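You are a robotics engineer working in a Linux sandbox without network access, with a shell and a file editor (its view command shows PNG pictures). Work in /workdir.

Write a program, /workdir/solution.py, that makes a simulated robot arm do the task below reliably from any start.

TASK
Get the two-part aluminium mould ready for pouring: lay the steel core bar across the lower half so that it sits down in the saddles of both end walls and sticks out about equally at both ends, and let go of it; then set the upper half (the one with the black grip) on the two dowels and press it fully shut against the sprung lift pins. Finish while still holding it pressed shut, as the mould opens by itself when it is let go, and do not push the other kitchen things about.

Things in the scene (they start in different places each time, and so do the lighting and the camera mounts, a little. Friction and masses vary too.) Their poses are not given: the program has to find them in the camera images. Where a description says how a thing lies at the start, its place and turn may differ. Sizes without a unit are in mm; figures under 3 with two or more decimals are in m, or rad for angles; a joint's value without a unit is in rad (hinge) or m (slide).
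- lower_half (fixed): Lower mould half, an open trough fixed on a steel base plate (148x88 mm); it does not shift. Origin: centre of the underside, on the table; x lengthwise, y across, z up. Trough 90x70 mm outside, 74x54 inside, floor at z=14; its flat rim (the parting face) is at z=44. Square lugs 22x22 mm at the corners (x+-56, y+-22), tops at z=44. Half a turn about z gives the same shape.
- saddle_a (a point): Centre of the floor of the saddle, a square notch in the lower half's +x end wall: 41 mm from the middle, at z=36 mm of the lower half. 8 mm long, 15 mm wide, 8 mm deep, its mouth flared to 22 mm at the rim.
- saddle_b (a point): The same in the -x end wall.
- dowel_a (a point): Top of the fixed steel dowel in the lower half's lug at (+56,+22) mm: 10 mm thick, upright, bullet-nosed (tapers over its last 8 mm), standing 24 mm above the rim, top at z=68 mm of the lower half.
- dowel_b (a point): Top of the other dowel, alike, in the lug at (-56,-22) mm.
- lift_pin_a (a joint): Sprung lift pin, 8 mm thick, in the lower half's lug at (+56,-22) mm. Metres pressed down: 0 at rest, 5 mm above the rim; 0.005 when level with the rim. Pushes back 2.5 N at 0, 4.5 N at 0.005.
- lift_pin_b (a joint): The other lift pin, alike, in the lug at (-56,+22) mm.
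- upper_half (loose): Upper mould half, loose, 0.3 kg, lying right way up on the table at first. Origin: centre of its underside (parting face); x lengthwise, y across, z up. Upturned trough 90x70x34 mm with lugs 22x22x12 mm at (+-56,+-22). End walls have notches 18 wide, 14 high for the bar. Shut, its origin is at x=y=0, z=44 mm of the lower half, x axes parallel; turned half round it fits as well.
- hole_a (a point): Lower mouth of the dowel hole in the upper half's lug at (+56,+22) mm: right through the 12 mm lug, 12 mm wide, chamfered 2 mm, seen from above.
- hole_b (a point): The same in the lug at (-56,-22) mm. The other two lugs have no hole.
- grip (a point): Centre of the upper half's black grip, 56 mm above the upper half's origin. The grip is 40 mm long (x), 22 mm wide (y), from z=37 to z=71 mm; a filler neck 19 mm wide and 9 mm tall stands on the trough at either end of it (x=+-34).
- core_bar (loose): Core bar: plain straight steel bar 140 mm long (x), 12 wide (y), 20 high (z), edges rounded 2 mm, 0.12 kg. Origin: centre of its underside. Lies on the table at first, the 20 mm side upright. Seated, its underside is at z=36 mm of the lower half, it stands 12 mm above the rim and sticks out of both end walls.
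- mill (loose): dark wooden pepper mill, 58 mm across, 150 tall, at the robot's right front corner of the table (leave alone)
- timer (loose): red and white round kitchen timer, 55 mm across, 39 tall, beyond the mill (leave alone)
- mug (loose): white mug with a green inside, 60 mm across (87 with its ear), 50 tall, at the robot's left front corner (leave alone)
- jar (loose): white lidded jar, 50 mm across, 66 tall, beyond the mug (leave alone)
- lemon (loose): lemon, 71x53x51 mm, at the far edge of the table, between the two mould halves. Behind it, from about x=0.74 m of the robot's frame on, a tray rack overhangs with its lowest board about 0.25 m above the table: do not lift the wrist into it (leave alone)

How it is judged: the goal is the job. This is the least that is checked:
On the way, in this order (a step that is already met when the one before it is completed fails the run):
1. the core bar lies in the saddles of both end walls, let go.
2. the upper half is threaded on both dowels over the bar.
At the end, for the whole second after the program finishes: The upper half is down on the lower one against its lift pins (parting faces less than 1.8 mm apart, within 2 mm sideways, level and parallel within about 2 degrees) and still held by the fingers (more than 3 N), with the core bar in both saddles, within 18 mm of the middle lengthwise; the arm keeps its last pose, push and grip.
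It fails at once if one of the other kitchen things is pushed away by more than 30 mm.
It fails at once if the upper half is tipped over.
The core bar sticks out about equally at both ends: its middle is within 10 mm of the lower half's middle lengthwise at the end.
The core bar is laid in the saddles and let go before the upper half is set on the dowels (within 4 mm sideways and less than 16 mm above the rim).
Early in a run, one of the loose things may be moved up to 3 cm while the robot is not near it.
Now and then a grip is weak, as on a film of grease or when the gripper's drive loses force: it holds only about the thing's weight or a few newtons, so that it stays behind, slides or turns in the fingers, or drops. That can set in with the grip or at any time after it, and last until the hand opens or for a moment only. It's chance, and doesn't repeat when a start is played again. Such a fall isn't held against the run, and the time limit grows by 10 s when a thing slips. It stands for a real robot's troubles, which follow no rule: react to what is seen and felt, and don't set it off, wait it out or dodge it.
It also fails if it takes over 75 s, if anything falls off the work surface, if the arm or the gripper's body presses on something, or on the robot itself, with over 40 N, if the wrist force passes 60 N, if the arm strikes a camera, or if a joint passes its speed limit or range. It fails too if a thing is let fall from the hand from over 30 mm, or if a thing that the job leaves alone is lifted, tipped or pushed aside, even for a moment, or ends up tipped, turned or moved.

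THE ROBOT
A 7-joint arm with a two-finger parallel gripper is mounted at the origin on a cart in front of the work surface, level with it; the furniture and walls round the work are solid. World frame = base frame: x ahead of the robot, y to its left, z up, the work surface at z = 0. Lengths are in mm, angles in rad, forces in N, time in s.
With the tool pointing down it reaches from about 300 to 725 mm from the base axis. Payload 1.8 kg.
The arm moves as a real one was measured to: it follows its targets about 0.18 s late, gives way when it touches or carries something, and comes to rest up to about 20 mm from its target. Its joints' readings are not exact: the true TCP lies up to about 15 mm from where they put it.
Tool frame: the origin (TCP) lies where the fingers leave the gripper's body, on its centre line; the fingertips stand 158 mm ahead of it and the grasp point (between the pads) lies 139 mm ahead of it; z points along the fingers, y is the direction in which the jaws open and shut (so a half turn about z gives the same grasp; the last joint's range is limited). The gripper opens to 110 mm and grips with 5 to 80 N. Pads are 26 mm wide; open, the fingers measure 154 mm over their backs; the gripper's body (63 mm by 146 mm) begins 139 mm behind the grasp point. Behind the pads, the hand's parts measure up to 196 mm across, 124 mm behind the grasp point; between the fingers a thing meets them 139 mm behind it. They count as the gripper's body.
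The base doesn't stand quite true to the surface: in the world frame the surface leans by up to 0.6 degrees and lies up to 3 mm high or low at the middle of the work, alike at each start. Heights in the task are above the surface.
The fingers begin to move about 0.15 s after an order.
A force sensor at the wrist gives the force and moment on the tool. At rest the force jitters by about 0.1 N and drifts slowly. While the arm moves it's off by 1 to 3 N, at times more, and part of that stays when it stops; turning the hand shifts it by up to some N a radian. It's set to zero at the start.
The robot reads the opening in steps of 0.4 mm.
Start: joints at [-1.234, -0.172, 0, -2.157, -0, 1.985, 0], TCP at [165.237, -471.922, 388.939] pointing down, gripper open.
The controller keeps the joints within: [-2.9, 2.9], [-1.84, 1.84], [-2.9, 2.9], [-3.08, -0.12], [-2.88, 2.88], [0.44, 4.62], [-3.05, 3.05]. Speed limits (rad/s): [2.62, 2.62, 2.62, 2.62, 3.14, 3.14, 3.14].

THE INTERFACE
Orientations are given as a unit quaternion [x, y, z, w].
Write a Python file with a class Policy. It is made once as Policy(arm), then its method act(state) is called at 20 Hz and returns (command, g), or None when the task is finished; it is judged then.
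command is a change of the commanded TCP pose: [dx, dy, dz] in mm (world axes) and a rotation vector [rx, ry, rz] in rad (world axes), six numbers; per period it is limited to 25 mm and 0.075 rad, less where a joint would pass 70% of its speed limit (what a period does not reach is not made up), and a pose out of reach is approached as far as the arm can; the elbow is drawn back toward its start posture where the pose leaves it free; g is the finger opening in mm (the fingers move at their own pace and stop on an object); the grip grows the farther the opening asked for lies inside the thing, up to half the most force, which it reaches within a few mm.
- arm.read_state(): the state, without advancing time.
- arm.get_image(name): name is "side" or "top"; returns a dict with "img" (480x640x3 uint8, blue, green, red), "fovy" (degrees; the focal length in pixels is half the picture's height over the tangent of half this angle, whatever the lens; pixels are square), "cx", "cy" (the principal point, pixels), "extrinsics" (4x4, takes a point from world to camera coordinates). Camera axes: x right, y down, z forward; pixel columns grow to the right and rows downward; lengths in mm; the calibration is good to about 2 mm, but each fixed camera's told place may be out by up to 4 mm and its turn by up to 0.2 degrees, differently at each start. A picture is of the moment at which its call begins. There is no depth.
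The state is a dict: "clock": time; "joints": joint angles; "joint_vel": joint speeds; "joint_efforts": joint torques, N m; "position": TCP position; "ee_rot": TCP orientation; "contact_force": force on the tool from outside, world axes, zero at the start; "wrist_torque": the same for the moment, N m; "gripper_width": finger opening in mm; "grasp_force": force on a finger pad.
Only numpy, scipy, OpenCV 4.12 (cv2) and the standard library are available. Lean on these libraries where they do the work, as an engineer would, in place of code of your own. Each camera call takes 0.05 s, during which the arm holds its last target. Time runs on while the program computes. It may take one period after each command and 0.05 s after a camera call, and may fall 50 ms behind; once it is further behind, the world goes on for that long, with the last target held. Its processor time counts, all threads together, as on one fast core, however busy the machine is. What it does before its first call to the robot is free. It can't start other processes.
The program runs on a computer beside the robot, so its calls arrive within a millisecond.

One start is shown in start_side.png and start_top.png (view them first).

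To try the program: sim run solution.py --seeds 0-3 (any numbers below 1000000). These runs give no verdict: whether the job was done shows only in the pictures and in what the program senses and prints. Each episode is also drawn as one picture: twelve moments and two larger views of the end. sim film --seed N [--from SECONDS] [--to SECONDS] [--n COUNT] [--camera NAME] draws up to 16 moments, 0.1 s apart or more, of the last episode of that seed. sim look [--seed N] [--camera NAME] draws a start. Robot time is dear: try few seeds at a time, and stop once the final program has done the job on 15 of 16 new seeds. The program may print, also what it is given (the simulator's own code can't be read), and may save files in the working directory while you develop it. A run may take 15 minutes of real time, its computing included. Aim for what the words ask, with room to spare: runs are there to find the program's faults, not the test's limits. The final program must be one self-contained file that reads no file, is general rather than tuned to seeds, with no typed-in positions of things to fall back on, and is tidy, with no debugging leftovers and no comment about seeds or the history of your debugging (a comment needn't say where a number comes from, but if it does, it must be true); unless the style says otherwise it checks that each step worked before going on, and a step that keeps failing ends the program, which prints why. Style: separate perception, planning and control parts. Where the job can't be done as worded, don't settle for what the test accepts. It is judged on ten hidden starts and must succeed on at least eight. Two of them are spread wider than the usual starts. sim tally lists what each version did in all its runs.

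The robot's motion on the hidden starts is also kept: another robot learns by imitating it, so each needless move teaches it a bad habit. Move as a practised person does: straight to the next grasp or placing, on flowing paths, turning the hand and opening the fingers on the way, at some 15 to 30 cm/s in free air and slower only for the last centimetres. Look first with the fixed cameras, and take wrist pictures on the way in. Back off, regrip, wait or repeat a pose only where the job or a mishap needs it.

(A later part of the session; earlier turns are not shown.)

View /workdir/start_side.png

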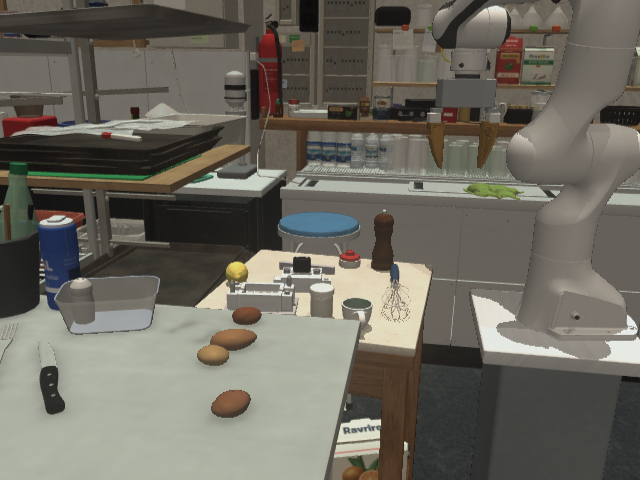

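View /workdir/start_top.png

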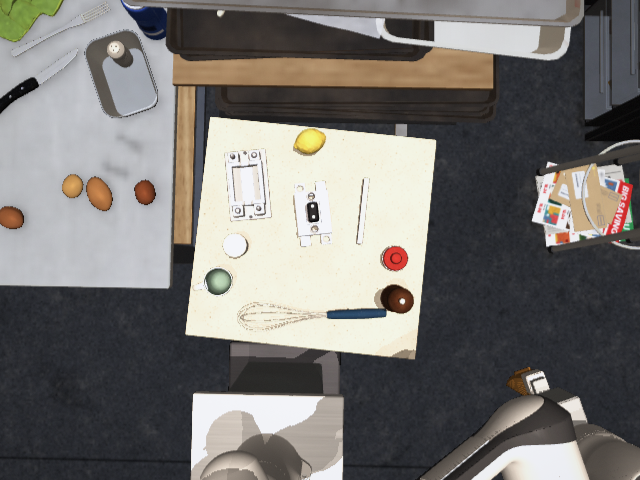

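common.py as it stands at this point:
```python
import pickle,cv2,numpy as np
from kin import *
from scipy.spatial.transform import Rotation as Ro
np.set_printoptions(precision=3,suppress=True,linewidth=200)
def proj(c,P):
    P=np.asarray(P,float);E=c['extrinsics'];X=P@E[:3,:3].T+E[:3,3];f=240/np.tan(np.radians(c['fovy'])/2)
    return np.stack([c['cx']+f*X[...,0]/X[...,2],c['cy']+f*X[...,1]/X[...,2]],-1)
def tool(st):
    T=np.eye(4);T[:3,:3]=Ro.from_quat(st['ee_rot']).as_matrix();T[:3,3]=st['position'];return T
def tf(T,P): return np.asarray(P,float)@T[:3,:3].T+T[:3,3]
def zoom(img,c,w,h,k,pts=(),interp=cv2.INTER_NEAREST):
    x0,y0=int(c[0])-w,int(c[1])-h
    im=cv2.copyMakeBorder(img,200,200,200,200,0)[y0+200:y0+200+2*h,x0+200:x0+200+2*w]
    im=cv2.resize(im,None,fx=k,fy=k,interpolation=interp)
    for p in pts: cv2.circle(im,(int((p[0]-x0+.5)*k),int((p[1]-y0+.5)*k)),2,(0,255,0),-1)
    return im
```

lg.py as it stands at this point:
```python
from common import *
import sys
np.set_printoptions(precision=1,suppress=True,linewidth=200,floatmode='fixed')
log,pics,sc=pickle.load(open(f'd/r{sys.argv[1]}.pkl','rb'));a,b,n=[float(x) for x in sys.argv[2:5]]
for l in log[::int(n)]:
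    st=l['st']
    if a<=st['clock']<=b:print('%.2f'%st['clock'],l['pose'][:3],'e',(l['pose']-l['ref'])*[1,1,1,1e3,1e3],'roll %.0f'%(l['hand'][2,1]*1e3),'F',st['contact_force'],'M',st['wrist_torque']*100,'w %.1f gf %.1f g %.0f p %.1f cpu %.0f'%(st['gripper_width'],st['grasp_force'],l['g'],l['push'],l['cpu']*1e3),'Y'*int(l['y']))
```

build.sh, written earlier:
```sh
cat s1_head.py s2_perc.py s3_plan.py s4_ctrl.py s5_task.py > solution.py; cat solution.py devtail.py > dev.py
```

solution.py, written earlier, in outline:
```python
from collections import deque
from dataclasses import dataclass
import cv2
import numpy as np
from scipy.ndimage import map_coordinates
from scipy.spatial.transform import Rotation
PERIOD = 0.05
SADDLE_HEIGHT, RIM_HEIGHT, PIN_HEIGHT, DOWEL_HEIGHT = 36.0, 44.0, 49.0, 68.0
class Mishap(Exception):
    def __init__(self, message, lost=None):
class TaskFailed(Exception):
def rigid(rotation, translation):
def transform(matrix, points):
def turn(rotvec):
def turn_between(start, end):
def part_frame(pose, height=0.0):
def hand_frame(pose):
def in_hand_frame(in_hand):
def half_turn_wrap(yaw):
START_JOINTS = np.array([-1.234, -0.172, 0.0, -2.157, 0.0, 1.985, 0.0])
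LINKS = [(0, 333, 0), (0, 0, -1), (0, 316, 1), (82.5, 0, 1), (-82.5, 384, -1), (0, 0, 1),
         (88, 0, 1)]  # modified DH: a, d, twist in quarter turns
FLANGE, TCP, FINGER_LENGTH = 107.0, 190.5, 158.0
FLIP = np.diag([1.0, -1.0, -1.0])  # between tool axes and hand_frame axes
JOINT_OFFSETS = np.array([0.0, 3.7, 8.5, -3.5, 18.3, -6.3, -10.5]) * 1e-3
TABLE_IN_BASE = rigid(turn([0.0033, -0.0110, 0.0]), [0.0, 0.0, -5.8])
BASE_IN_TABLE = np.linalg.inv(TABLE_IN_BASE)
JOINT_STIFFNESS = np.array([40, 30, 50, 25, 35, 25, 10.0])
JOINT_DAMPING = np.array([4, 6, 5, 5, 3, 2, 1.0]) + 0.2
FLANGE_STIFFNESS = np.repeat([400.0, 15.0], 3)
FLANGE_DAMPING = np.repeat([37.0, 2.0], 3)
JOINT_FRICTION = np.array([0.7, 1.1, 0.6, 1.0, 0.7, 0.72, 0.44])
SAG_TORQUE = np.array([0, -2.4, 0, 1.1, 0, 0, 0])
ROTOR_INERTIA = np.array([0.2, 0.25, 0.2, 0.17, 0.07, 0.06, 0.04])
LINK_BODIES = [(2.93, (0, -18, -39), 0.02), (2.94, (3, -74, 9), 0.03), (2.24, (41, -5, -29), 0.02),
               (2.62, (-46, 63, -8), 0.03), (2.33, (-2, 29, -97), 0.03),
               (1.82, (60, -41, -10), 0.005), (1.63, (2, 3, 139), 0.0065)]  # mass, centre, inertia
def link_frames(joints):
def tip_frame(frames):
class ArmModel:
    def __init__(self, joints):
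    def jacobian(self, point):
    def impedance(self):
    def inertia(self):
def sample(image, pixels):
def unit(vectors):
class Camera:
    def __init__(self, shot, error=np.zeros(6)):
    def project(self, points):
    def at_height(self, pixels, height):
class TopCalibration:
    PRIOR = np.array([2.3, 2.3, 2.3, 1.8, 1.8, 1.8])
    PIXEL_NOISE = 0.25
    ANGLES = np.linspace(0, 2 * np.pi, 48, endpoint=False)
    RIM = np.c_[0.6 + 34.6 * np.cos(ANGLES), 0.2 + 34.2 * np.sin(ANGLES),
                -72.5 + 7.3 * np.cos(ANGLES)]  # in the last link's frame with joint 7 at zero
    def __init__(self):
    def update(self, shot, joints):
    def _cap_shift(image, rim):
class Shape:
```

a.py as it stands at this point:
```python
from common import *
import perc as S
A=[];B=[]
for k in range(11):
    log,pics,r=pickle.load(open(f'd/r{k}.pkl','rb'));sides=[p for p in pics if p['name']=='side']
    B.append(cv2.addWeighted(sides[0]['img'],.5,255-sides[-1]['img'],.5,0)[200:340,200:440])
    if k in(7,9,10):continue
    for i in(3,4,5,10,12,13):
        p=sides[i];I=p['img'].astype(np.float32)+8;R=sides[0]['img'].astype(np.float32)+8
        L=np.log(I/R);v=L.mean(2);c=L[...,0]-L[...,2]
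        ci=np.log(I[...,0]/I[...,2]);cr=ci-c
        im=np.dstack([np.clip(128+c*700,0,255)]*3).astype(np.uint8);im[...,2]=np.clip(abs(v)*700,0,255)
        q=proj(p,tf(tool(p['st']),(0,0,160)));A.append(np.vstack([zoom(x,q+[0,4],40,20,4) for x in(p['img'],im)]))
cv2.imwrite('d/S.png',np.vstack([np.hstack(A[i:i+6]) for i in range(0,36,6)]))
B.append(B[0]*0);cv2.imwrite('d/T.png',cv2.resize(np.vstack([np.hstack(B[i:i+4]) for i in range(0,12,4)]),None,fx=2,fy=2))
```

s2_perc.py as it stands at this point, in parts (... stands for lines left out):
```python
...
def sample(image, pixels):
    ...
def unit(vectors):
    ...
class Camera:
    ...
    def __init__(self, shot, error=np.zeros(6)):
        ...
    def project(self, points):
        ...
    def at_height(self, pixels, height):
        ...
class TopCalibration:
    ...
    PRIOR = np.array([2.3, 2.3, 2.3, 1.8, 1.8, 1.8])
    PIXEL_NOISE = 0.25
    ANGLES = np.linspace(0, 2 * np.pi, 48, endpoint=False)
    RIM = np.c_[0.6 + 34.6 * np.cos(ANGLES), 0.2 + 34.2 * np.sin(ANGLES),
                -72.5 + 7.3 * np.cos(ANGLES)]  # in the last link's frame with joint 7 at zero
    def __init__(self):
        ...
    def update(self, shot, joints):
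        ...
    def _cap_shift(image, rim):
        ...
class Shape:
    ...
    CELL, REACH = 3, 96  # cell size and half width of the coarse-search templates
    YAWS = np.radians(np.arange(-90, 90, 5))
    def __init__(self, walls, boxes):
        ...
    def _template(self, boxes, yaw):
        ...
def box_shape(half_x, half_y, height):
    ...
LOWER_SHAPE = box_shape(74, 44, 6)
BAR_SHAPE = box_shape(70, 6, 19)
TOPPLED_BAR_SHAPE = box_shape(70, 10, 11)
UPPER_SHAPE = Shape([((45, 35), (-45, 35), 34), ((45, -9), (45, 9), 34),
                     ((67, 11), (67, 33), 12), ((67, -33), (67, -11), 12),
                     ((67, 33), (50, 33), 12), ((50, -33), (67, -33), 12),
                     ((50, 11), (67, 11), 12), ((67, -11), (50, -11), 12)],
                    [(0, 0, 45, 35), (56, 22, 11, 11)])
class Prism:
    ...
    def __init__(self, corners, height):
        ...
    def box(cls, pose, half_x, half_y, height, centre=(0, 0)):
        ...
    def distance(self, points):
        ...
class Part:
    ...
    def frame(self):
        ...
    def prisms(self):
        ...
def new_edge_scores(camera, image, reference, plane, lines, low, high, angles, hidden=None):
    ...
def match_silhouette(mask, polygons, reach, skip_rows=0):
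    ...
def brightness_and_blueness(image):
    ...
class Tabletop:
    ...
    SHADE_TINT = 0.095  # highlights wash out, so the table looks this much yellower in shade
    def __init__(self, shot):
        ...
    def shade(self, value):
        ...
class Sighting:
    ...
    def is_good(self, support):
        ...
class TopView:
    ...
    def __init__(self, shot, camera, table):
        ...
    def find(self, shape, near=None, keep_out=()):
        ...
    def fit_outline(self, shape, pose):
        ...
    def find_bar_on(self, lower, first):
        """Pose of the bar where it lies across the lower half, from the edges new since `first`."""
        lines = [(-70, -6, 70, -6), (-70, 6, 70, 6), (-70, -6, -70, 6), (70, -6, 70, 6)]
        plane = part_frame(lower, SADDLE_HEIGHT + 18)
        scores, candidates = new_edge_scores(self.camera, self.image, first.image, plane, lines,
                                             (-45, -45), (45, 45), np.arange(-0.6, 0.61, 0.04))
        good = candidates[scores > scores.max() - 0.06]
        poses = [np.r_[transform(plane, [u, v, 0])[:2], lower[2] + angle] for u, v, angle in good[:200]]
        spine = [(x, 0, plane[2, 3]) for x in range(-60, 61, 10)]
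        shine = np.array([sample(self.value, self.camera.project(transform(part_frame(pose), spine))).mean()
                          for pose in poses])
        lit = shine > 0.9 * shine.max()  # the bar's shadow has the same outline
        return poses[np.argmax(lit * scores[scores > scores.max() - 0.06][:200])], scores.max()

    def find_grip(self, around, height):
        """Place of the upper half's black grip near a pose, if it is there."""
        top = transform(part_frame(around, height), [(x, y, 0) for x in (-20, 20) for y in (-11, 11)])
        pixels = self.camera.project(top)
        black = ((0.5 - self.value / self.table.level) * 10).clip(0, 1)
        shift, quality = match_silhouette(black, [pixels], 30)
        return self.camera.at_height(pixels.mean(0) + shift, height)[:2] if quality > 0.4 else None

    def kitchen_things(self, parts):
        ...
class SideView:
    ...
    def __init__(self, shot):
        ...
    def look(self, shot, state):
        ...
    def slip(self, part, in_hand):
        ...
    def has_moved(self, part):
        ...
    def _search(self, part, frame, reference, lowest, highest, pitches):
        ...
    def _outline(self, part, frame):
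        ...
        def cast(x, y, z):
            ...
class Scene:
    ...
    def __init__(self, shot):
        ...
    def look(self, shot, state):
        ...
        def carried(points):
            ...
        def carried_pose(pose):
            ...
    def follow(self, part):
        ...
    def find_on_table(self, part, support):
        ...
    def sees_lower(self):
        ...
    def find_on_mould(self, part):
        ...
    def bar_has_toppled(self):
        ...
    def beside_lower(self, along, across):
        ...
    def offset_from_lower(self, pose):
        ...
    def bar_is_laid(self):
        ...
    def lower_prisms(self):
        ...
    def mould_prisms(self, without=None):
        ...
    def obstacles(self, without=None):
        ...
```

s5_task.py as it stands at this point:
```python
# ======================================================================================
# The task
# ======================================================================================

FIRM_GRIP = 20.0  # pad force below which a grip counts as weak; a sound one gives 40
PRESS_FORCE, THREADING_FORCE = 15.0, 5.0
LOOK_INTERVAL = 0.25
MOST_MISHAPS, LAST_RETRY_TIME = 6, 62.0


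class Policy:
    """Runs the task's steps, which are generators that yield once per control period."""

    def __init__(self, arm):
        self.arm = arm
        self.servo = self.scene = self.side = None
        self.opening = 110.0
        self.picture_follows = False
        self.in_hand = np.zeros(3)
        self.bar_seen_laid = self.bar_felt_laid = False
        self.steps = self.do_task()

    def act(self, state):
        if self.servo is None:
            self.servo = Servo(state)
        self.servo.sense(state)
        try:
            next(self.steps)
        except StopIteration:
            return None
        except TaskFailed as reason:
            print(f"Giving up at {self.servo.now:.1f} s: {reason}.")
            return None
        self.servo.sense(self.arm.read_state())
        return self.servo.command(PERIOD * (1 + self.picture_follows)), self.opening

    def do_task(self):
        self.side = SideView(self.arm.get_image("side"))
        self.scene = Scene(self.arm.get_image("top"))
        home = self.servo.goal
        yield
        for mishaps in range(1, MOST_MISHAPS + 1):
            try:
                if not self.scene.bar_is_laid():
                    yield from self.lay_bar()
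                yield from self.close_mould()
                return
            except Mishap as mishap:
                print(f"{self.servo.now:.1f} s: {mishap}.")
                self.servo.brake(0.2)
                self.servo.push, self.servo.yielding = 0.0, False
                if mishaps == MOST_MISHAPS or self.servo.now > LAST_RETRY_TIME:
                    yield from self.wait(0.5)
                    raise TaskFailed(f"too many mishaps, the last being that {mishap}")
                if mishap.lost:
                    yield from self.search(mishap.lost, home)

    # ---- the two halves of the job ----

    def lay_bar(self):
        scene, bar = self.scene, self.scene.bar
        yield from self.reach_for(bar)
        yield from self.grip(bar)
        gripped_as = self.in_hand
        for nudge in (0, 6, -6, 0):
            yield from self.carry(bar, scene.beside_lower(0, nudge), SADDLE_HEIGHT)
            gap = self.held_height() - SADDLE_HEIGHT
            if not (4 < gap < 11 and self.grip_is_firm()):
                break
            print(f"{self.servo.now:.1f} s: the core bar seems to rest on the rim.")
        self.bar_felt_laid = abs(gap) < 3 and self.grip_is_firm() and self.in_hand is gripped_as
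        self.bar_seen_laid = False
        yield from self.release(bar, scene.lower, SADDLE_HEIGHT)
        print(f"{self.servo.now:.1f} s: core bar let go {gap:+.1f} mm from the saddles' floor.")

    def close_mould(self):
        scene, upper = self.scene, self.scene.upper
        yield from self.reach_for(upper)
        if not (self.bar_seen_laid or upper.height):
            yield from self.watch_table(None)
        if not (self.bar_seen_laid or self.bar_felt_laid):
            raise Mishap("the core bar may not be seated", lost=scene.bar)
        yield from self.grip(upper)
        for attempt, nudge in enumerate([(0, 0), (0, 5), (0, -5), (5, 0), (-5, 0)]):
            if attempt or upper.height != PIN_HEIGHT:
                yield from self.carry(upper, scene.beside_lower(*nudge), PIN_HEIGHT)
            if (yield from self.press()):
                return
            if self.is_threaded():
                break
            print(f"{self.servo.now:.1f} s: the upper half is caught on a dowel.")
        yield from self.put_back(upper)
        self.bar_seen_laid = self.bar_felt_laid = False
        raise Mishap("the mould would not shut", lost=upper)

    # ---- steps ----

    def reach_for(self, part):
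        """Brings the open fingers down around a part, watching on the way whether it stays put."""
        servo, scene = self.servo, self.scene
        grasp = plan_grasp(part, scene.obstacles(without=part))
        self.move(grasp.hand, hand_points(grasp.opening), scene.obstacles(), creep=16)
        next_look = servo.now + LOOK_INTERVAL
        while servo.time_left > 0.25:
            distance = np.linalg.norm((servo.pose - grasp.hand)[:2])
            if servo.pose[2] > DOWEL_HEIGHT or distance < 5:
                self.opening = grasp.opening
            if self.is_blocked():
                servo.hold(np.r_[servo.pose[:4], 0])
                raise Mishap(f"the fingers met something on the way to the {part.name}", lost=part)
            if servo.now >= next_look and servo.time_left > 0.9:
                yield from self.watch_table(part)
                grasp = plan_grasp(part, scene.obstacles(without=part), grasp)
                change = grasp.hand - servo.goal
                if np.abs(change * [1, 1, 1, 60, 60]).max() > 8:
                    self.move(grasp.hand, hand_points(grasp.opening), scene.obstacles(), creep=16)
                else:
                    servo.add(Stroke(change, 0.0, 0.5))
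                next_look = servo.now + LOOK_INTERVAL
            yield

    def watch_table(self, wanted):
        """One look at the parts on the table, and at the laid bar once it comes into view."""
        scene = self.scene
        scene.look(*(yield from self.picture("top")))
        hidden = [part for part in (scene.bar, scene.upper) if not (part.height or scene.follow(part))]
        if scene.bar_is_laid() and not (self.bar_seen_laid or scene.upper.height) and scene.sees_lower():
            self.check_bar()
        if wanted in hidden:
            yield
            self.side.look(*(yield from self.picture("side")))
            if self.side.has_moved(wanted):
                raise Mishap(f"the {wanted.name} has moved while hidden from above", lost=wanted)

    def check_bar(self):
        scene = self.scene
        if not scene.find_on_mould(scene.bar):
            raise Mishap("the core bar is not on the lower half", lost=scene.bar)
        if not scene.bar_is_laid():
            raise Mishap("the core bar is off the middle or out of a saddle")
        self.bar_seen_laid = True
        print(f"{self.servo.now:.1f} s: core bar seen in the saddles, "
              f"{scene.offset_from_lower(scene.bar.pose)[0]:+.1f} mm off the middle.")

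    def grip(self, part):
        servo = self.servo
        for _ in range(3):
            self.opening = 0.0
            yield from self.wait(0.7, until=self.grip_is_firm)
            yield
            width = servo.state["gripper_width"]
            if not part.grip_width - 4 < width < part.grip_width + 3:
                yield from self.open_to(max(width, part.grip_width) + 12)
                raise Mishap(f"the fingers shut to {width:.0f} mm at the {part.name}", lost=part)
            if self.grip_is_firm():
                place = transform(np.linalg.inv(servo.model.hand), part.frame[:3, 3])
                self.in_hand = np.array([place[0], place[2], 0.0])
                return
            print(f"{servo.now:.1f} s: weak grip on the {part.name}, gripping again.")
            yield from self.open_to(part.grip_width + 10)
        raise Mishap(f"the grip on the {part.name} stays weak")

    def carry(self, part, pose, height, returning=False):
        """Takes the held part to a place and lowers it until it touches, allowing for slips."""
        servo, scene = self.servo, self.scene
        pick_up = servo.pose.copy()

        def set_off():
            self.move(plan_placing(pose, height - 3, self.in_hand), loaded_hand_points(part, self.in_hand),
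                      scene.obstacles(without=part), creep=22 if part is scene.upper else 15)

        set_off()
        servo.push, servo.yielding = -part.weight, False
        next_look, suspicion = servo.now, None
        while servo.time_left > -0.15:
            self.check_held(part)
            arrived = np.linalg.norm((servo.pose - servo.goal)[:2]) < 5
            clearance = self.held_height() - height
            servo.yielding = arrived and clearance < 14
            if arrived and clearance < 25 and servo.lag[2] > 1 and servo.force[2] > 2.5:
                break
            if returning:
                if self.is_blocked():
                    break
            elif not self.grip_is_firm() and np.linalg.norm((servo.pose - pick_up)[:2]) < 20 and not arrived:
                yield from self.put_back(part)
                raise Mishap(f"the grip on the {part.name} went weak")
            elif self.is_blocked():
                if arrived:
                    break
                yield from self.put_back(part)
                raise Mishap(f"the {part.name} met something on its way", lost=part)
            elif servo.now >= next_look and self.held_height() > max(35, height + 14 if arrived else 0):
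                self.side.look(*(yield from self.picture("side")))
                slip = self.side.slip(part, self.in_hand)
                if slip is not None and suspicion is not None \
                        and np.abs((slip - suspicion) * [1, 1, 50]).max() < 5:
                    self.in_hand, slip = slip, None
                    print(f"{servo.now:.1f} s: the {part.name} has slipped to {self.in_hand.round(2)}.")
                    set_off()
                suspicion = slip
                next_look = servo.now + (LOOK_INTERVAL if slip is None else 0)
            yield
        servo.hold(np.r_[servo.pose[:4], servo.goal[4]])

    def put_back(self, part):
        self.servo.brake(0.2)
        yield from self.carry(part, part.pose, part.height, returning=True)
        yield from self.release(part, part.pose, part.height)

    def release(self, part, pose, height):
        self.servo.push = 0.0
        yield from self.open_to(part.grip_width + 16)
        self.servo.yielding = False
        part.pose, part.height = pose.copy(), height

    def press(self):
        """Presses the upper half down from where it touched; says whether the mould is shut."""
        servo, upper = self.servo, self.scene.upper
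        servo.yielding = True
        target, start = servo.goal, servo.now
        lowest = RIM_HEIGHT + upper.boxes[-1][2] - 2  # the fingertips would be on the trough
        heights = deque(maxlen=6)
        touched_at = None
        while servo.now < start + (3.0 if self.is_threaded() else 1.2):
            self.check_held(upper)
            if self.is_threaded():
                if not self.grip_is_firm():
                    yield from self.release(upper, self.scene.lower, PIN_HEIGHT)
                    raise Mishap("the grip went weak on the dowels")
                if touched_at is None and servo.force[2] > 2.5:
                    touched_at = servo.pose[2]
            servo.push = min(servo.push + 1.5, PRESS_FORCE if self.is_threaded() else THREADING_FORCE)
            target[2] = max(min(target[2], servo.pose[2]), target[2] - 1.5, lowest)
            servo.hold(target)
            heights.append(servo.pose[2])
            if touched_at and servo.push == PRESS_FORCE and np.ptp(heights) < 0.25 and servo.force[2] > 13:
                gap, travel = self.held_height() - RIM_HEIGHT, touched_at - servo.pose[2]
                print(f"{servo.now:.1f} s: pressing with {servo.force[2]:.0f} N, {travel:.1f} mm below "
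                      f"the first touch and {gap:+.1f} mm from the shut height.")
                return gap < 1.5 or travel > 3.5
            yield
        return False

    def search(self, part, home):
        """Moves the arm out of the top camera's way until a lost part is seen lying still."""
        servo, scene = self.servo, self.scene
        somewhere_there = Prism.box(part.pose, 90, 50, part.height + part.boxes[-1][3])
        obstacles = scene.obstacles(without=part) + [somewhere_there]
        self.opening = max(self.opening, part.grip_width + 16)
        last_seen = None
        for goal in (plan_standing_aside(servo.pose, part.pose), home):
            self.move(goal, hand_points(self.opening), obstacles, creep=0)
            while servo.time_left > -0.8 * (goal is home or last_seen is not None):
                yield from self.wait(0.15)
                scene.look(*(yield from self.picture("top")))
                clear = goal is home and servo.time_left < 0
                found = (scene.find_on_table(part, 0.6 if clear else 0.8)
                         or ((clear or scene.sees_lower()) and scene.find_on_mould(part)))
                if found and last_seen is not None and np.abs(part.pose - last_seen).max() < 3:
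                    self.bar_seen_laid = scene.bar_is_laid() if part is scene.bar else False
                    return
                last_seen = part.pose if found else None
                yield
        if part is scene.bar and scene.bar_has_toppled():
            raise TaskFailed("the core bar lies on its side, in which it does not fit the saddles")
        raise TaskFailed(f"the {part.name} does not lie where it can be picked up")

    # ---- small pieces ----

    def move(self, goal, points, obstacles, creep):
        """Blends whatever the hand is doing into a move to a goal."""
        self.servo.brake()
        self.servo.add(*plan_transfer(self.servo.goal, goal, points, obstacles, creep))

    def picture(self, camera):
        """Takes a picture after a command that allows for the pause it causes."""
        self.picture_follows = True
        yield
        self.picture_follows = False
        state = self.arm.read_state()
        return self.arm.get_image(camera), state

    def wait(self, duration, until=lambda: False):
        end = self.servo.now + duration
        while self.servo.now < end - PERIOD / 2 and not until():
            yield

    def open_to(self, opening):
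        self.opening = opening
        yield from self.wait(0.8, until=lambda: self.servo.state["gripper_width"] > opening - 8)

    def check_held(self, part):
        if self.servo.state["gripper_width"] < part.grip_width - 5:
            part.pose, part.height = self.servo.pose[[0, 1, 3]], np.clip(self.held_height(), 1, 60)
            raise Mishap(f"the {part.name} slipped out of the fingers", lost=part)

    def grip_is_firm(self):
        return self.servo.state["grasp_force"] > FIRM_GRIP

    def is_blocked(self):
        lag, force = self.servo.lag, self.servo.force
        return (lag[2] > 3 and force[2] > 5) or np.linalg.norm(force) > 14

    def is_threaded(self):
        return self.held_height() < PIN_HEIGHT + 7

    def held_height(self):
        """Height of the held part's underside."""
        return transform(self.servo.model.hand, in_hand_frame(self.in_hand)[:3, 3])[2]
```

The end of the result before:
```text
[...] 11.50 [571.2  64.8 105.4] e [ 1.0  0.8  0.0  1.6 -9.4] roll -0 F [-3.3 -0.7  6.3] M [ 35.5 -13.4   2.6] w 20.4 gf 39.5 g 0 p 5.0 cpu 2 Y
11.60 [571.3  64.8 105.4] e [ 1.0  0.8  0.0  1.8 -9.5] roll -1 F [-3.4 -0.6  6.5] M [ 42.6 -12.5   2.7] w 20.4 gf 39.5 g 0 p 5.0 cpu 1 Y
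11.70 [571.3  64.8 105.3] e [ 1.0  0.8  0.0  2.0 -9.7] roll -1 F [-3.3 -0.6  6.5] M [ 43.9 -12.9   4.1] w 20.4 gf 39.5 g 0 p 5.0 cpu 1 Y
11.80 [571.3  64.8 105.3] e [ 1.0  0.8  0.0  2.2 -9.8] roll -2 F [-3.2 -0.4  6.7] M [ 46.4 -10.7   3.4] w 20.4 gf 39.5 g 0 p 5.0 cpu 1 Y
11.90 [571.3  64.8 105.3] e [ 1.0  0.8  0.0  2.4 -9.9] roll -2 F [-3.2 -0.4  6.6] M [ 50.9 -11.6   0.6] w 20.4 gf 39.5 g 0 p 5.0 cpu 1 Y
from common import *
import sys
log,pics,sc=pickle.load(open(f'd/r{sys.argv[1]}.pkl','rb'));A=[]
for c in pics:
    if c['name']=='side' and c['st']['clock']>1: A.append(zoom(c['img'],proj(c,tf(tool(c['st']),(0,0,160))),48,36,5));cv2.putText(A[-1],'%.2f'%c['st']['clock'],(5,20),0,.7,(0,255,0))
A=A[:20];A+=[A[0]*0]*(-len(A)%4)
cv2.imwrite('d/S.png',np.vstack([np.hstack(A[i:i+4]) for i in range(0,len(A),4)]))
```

```bash
cd /workdir && cat > tb.py <<'E'
import pickle,sys,cv2,numpy as np,importlib,time
import solution as S
from common import zoom
np.set_printoptions(precision=2,suppress=True,linewidth=200)
A=[]
for k in sys.argv[1:]:
    log,pics,sc=pickle.load(open(f'd/r{k}.pkl','rb'))
    tops=[c for c in pics if c['name']=='top']
    scene=S.Scene(tops[0]); n=0
    for c in tops[1:]:
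        scene.look(c,c['st'])
        if c['st']['clock']>6 and scene.sees_lower():
            t=time.process_time();pose,score=scene.latest.find_bar_on(scene.lower,scene.first);t=time.process_time()-t
            print(k,'%.2f'%c['st']['clock'],np.array(scene.offset_from_lower(pose)),'%.2f'%score,'%.0f ms'%(t*1e3))
            n+=1
            if n<=2:
                cam=scene.latest.camera
                pts=cam.project(S.transform(S.part_frame(pose,55),[(x,y,0) for x in(-70,0,70) for y in(-6,6)]))
                A.append(zoom(c['img'],cam.project(np.r_[scene.lower[:2],40]),30,45,4,pts,cv2.INTER_CUBIC));cv2.putText(A[-1],k+' %.1f'%c['st']['clock'],(5,20),0,.6,(0,0,255))
A=A[:21];A+=[A[0]*0]*(-len(A)%7)
cv2.imwrite('d/S.png',np.vstack([np.hstack(A[i:i+7]) for i in range(0,len(A),7)]))
E
OMP_NUM_THREADS=1 python3 tb.py 24 23 25 18 10 11 12 13 14 15 16; sed -n 196,213p s2_perc.py
```

View /workdir/d/S.png

```text
24 9.05 [ -1.5 -10.5   0. ] 0.78 25 ms
24 9.35 [ -1.5 -10.5   0. ] 0.78 26 ms
24 9.65 [ -1.5 -10.5   0. ] 0.78 24 ms
24 16.80 [0.  1.5 0. ] 0.77 25 ms
23 8.40 [-13.5   0.    0. ] 0.74 24 ms
23 8.70 [-13.5  -0.    0. ] 0.74 24 ms
23 9.00 [-13.5  -0.    0. ] 0.74 23 ms
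23 9.30 [-13.5  -0.    0. ] 0.74 23 ms
23 14.85 [-13.5   0.    0. ] 0.71 25 ms
23 15.15 [-13.5   0.    0. ] 0.71 24 ms
23 15.45 [-13.5   0.    0. ] 0.72 24 ms
23 15.75 [-13.5   0.    0. ] 0.71 24 ms
23 16.05 [-13.5  -0.    0. ] 0.71 24 ms
23 16.35 [-12.    1.5   0. ] 0.70 24 ms
23 19.55 [-13.5   0.    0. ] 0.71 24 ms
23 19.85 [-13.5   0.    0. ] 0.72 25 ms
23 20.15 [-13.5  -0.    0. ] 0.73 25 ms
23 20.45 [-13.5  -0.    0. ] 0.73 24 ms
23 20.75 [-13.5  -0.    0. ] 0.72 25 ms
23 21.05 [-12.    1.5   0. ] 0.70 23 ms
23 24.25 [-13.5  -0.    0. ] 0.72 25 ms
23 24.55 [-13.5   0.    0. ] 0.73 23 ms
23 24.85 [-13.5  -0.    0. ] 0.74 24 ms
23 25.15 [-13.5  -0.    0. ] 0.73 24 ms
23 25.45 [-13.5  -0.    0. ] 0.72 25 ms
23 25.75 [-12.    1.5   0. ] 0.70 25 ms
25 7.65 [ 4.5 -0.   0. ] 0.75 24 ms
25 24.35 [4.5 0.  0. ] 0.75 23 ms
25 24.65 [4.5 0.  0. ] 0.75 24 ms
25 24.95 [ 4.5 -0.   0. ] 0.75 25 ms
25 28.10 [4.5 0.  0. ] 0.75 24 ms
18 10.55 [ 3.  -1.5  0. ] 0.75 24 ms
10 7.86 [-19.48   0.78  -0.04] 0.73 25 ms
10 8.21 [-19.48   0.78  -0.04] 0.74 25 ms
10 9.76 [-19.48   0.78  -0.04] 0.74 25 ms
11 7.40 [1.5 1.5 0. ] 0.79 27 ms
12 7.40 [0.  1.5 0. ] 0.76 26 ms
14 8.25 [ 1.5 -1.5  0. ] 0.76 26 ms
14 8.55 [ 1.5 -1.5  0. ] 0.76 27 ms
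14 9.00 [ 1.5 -1.5  0. ] 0.76 26 ms
15 8.40 [4.5 0.  0. ] 0.75 26 ms
16 6.10 [ -4.5 -22.5   0. ] 0.26 32 ms
16 6.40 [-45.  -28.5   0. ] 0.37 32 ms
16 12.40 [1.5 0.  0. ] 0.76 24 ms
    if hidden is not None:
        now[hidden] = np.nan
    scores, candidates = [], []
    for angle in angles:
        rotation = turn([0, 0, angle])
        window = transform(plane, np.c_[first + low + cell * grid, np.zeros(4)] @ rotation.T)
        warp = cv2.getPerspectiveTransform(camera.project(window).astype(np.float32), grid)
        views = [cv2.warpPerspective(picture, warp, extent) for picture in (now, change)]
        score = 0
        for axis, template in enumerate(templates):
            steps = np.minimum(*(np.abs(cv2.Sobel(view, -1, 1 - axis, axis)) for view in views))
            steps = np.nan_to_num(np.maximum.reduce(cv2.split(steps)) / 4)
            score = score + cv2.matchTemplate(steps / (steps + 8), template, cv2.TM_CCORR)
        shifts = np.stack(np.meshgrid(u, v), -1).reshape(-1, 2) @ rotation[:2, :2].T
        scores.append(score.ravel())
        candidates.append(np.c_[shifts, np.full(len(shifts), angle)])
    return np.concatenate(scores), np.concatenate(candidates)
```

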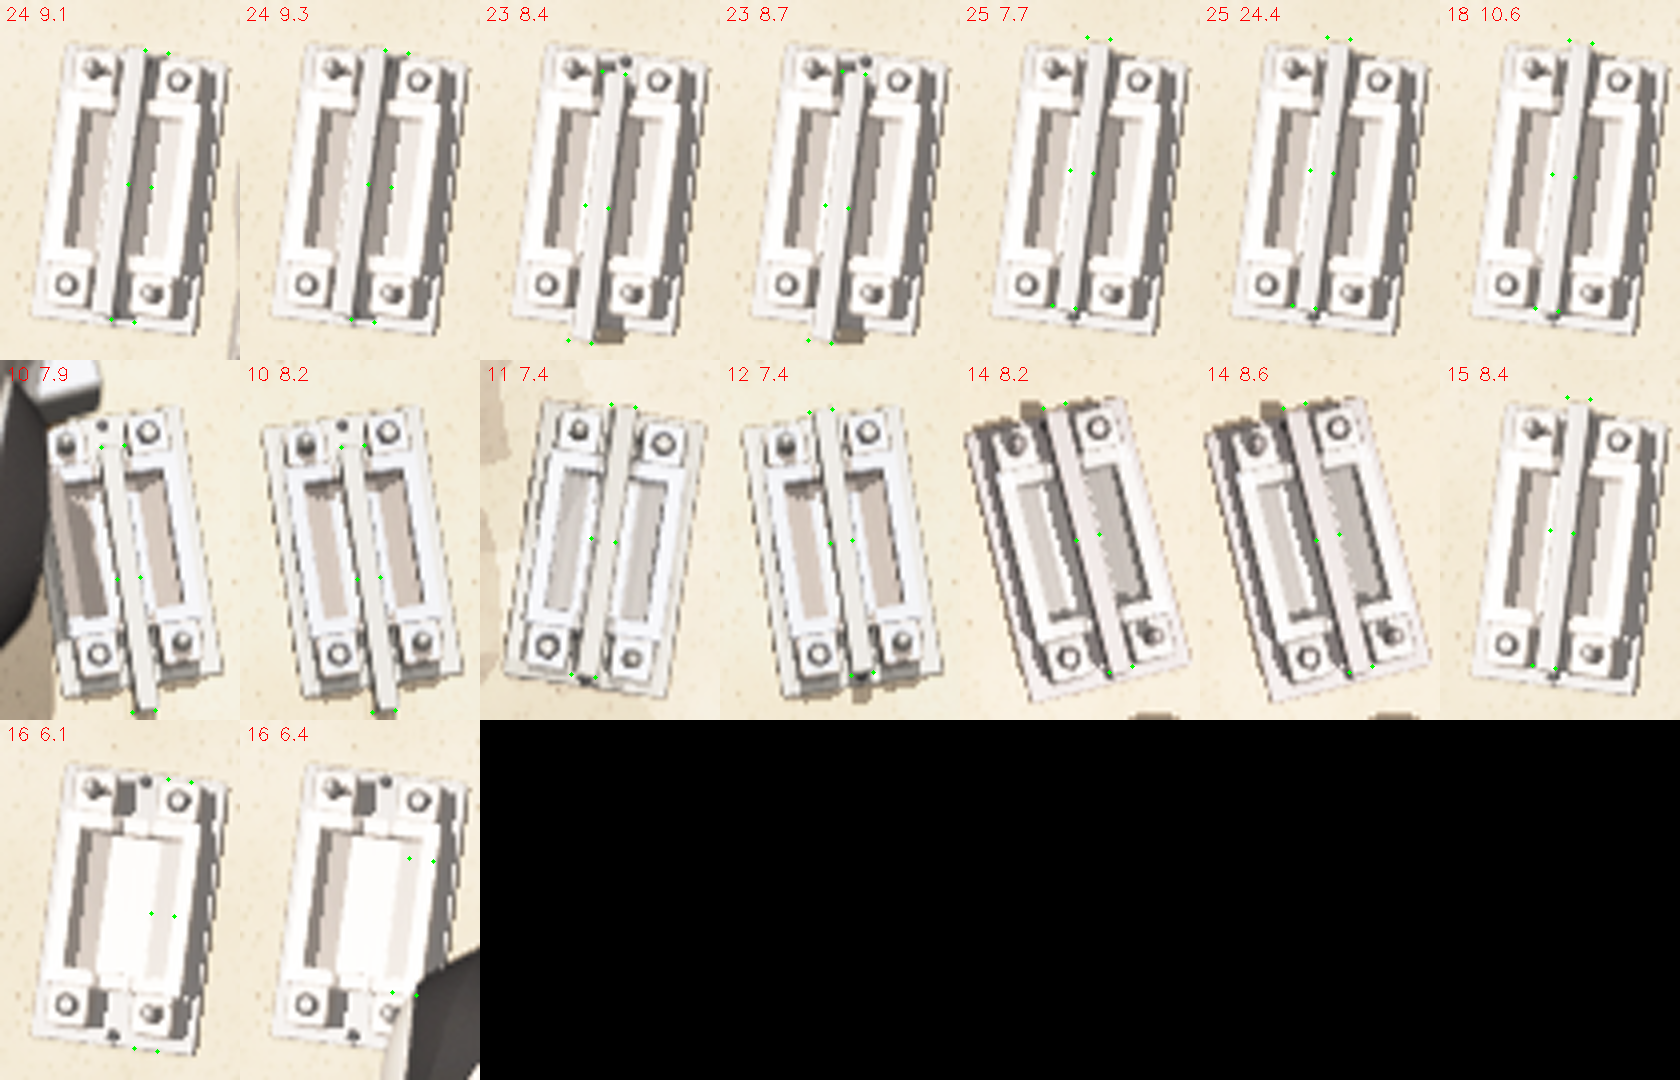

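```bash
cd /workdir && python3 - <<'E'
s=open('s2_perc.py').read()
a=s.index("        good = candidates[scores > scores.max() - 0.06]"); b=s.index("    def find_grip")
s=s[:a]+'''        best = np.argpartition(scores, -200)[-200:]
        u, v, angle = candidates[best].T
        along = np.arange(-60, 61, 10)[:, None]
        spines = np.stack([u + along * np.cos(angle), v + along * np.sin(angle), 0 * along * u], -1)
        shine = sample(self.value, self.camera.project(transform(plane, spines))).mean(0)
        gloom = (0.85 - shine / shine.max()).clip(0)  # the bar's shadow has the same outline
        i = np.argmax(scores[best] - gloom)
        return np.r_[transform(plane, [u[i], v[i], 0])[:2], lower[2] + angle[i]], scores[best[i]]

'''+s[b:]
open('s2_perc.py','w').write(s)
s=open('s5_task.py').read()
s=s.replace("if not part.grip_width - 4 < width < part.grip_width + 3:","if not part.grip_width / 2 < width < part.grip_width + 3:")
s=s.replace('["gripper_width"] < part.grip_width - 5:','["gripper_width"] < 0.4 * part.grip_width:')
open('s5_task.py','w').write(s)
E
sh build.sh; OMP_NUM_THREADS=1 python3 tb.py 24 23 25 18 10 11 12 13 14 15 16 | awk '{k=$1; c[k]++; if(c[k]<=4)print}'; python3 lg.py 25 24 33 6 | head -0
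```

```text
24 9.05 [0.  1.5 0. ] 0.72 25 ms
24 9.35 [0.  1.5 0. ] 0.72 24 ms
24 9.65 [0.  1.5 0. ] 0.72 24 ms
24 16.80 [0.  1.5 0. ] 0.71 24 ms
23 8.40 [-13.5   0.    0. ] 0.74 24 ms
23 8.70 [-13.5  -0.    0. ] 0.74 23 ms
23 9.00 [-13.5  -0.    0. ] 0.74 24 ms
23 9.30 [-13.5  -0.    0. ] 0.74 23 ms
25 7.65 [ 4.5 -0.   0. ] 0.74 23 ms
25 24.35 [4.5 0.  0. ] 0.75 24 ms
25 24.65 [4.5 0.  0. ] 0.74 23 ms
25 24.95 [ 4.5 -0.   0. ] 0.74 24 ms
18 10.55 [ 3.  -1.5  0. ] 0.73 23 ms
10 7.86 [-19.48   0.78  -0.04] 0.73 23 ms
10 8.21 [-19.48   0.78  -0.04] 0.74 23 ms
10 9.76 [-19.48   0.78  -0.04] 0.74 22 ms
11 7.40 [1.5 1.5 0. ] 0.79 23 ms
12 7.40 [0.  1.5 0. ] 0.76 23 ms
14 8.25 [ 1.5 -1.5  0. ] 0.76 23 ms
14 8.55 [ 1.5 -1.5  0. ] 0.76 22 ms
14 9.00 [ 1.5 -1.5  0. ] 0.76 23 ms
15 8.40 [4.5 0.  0. ] 0.74 23 ms
16 6.10 [-4.5 31.5  0. ] 0.26 23 ms
16 6.40 [-32.47 -26.68   0.08] 0.36 23 ms
16 12.40 [1.5 0.  0. ] 0.72 22 ms
Exception ignored on flushing sys.stdout:
BrokenPipeError: [Errno 32] Broken pipe
```

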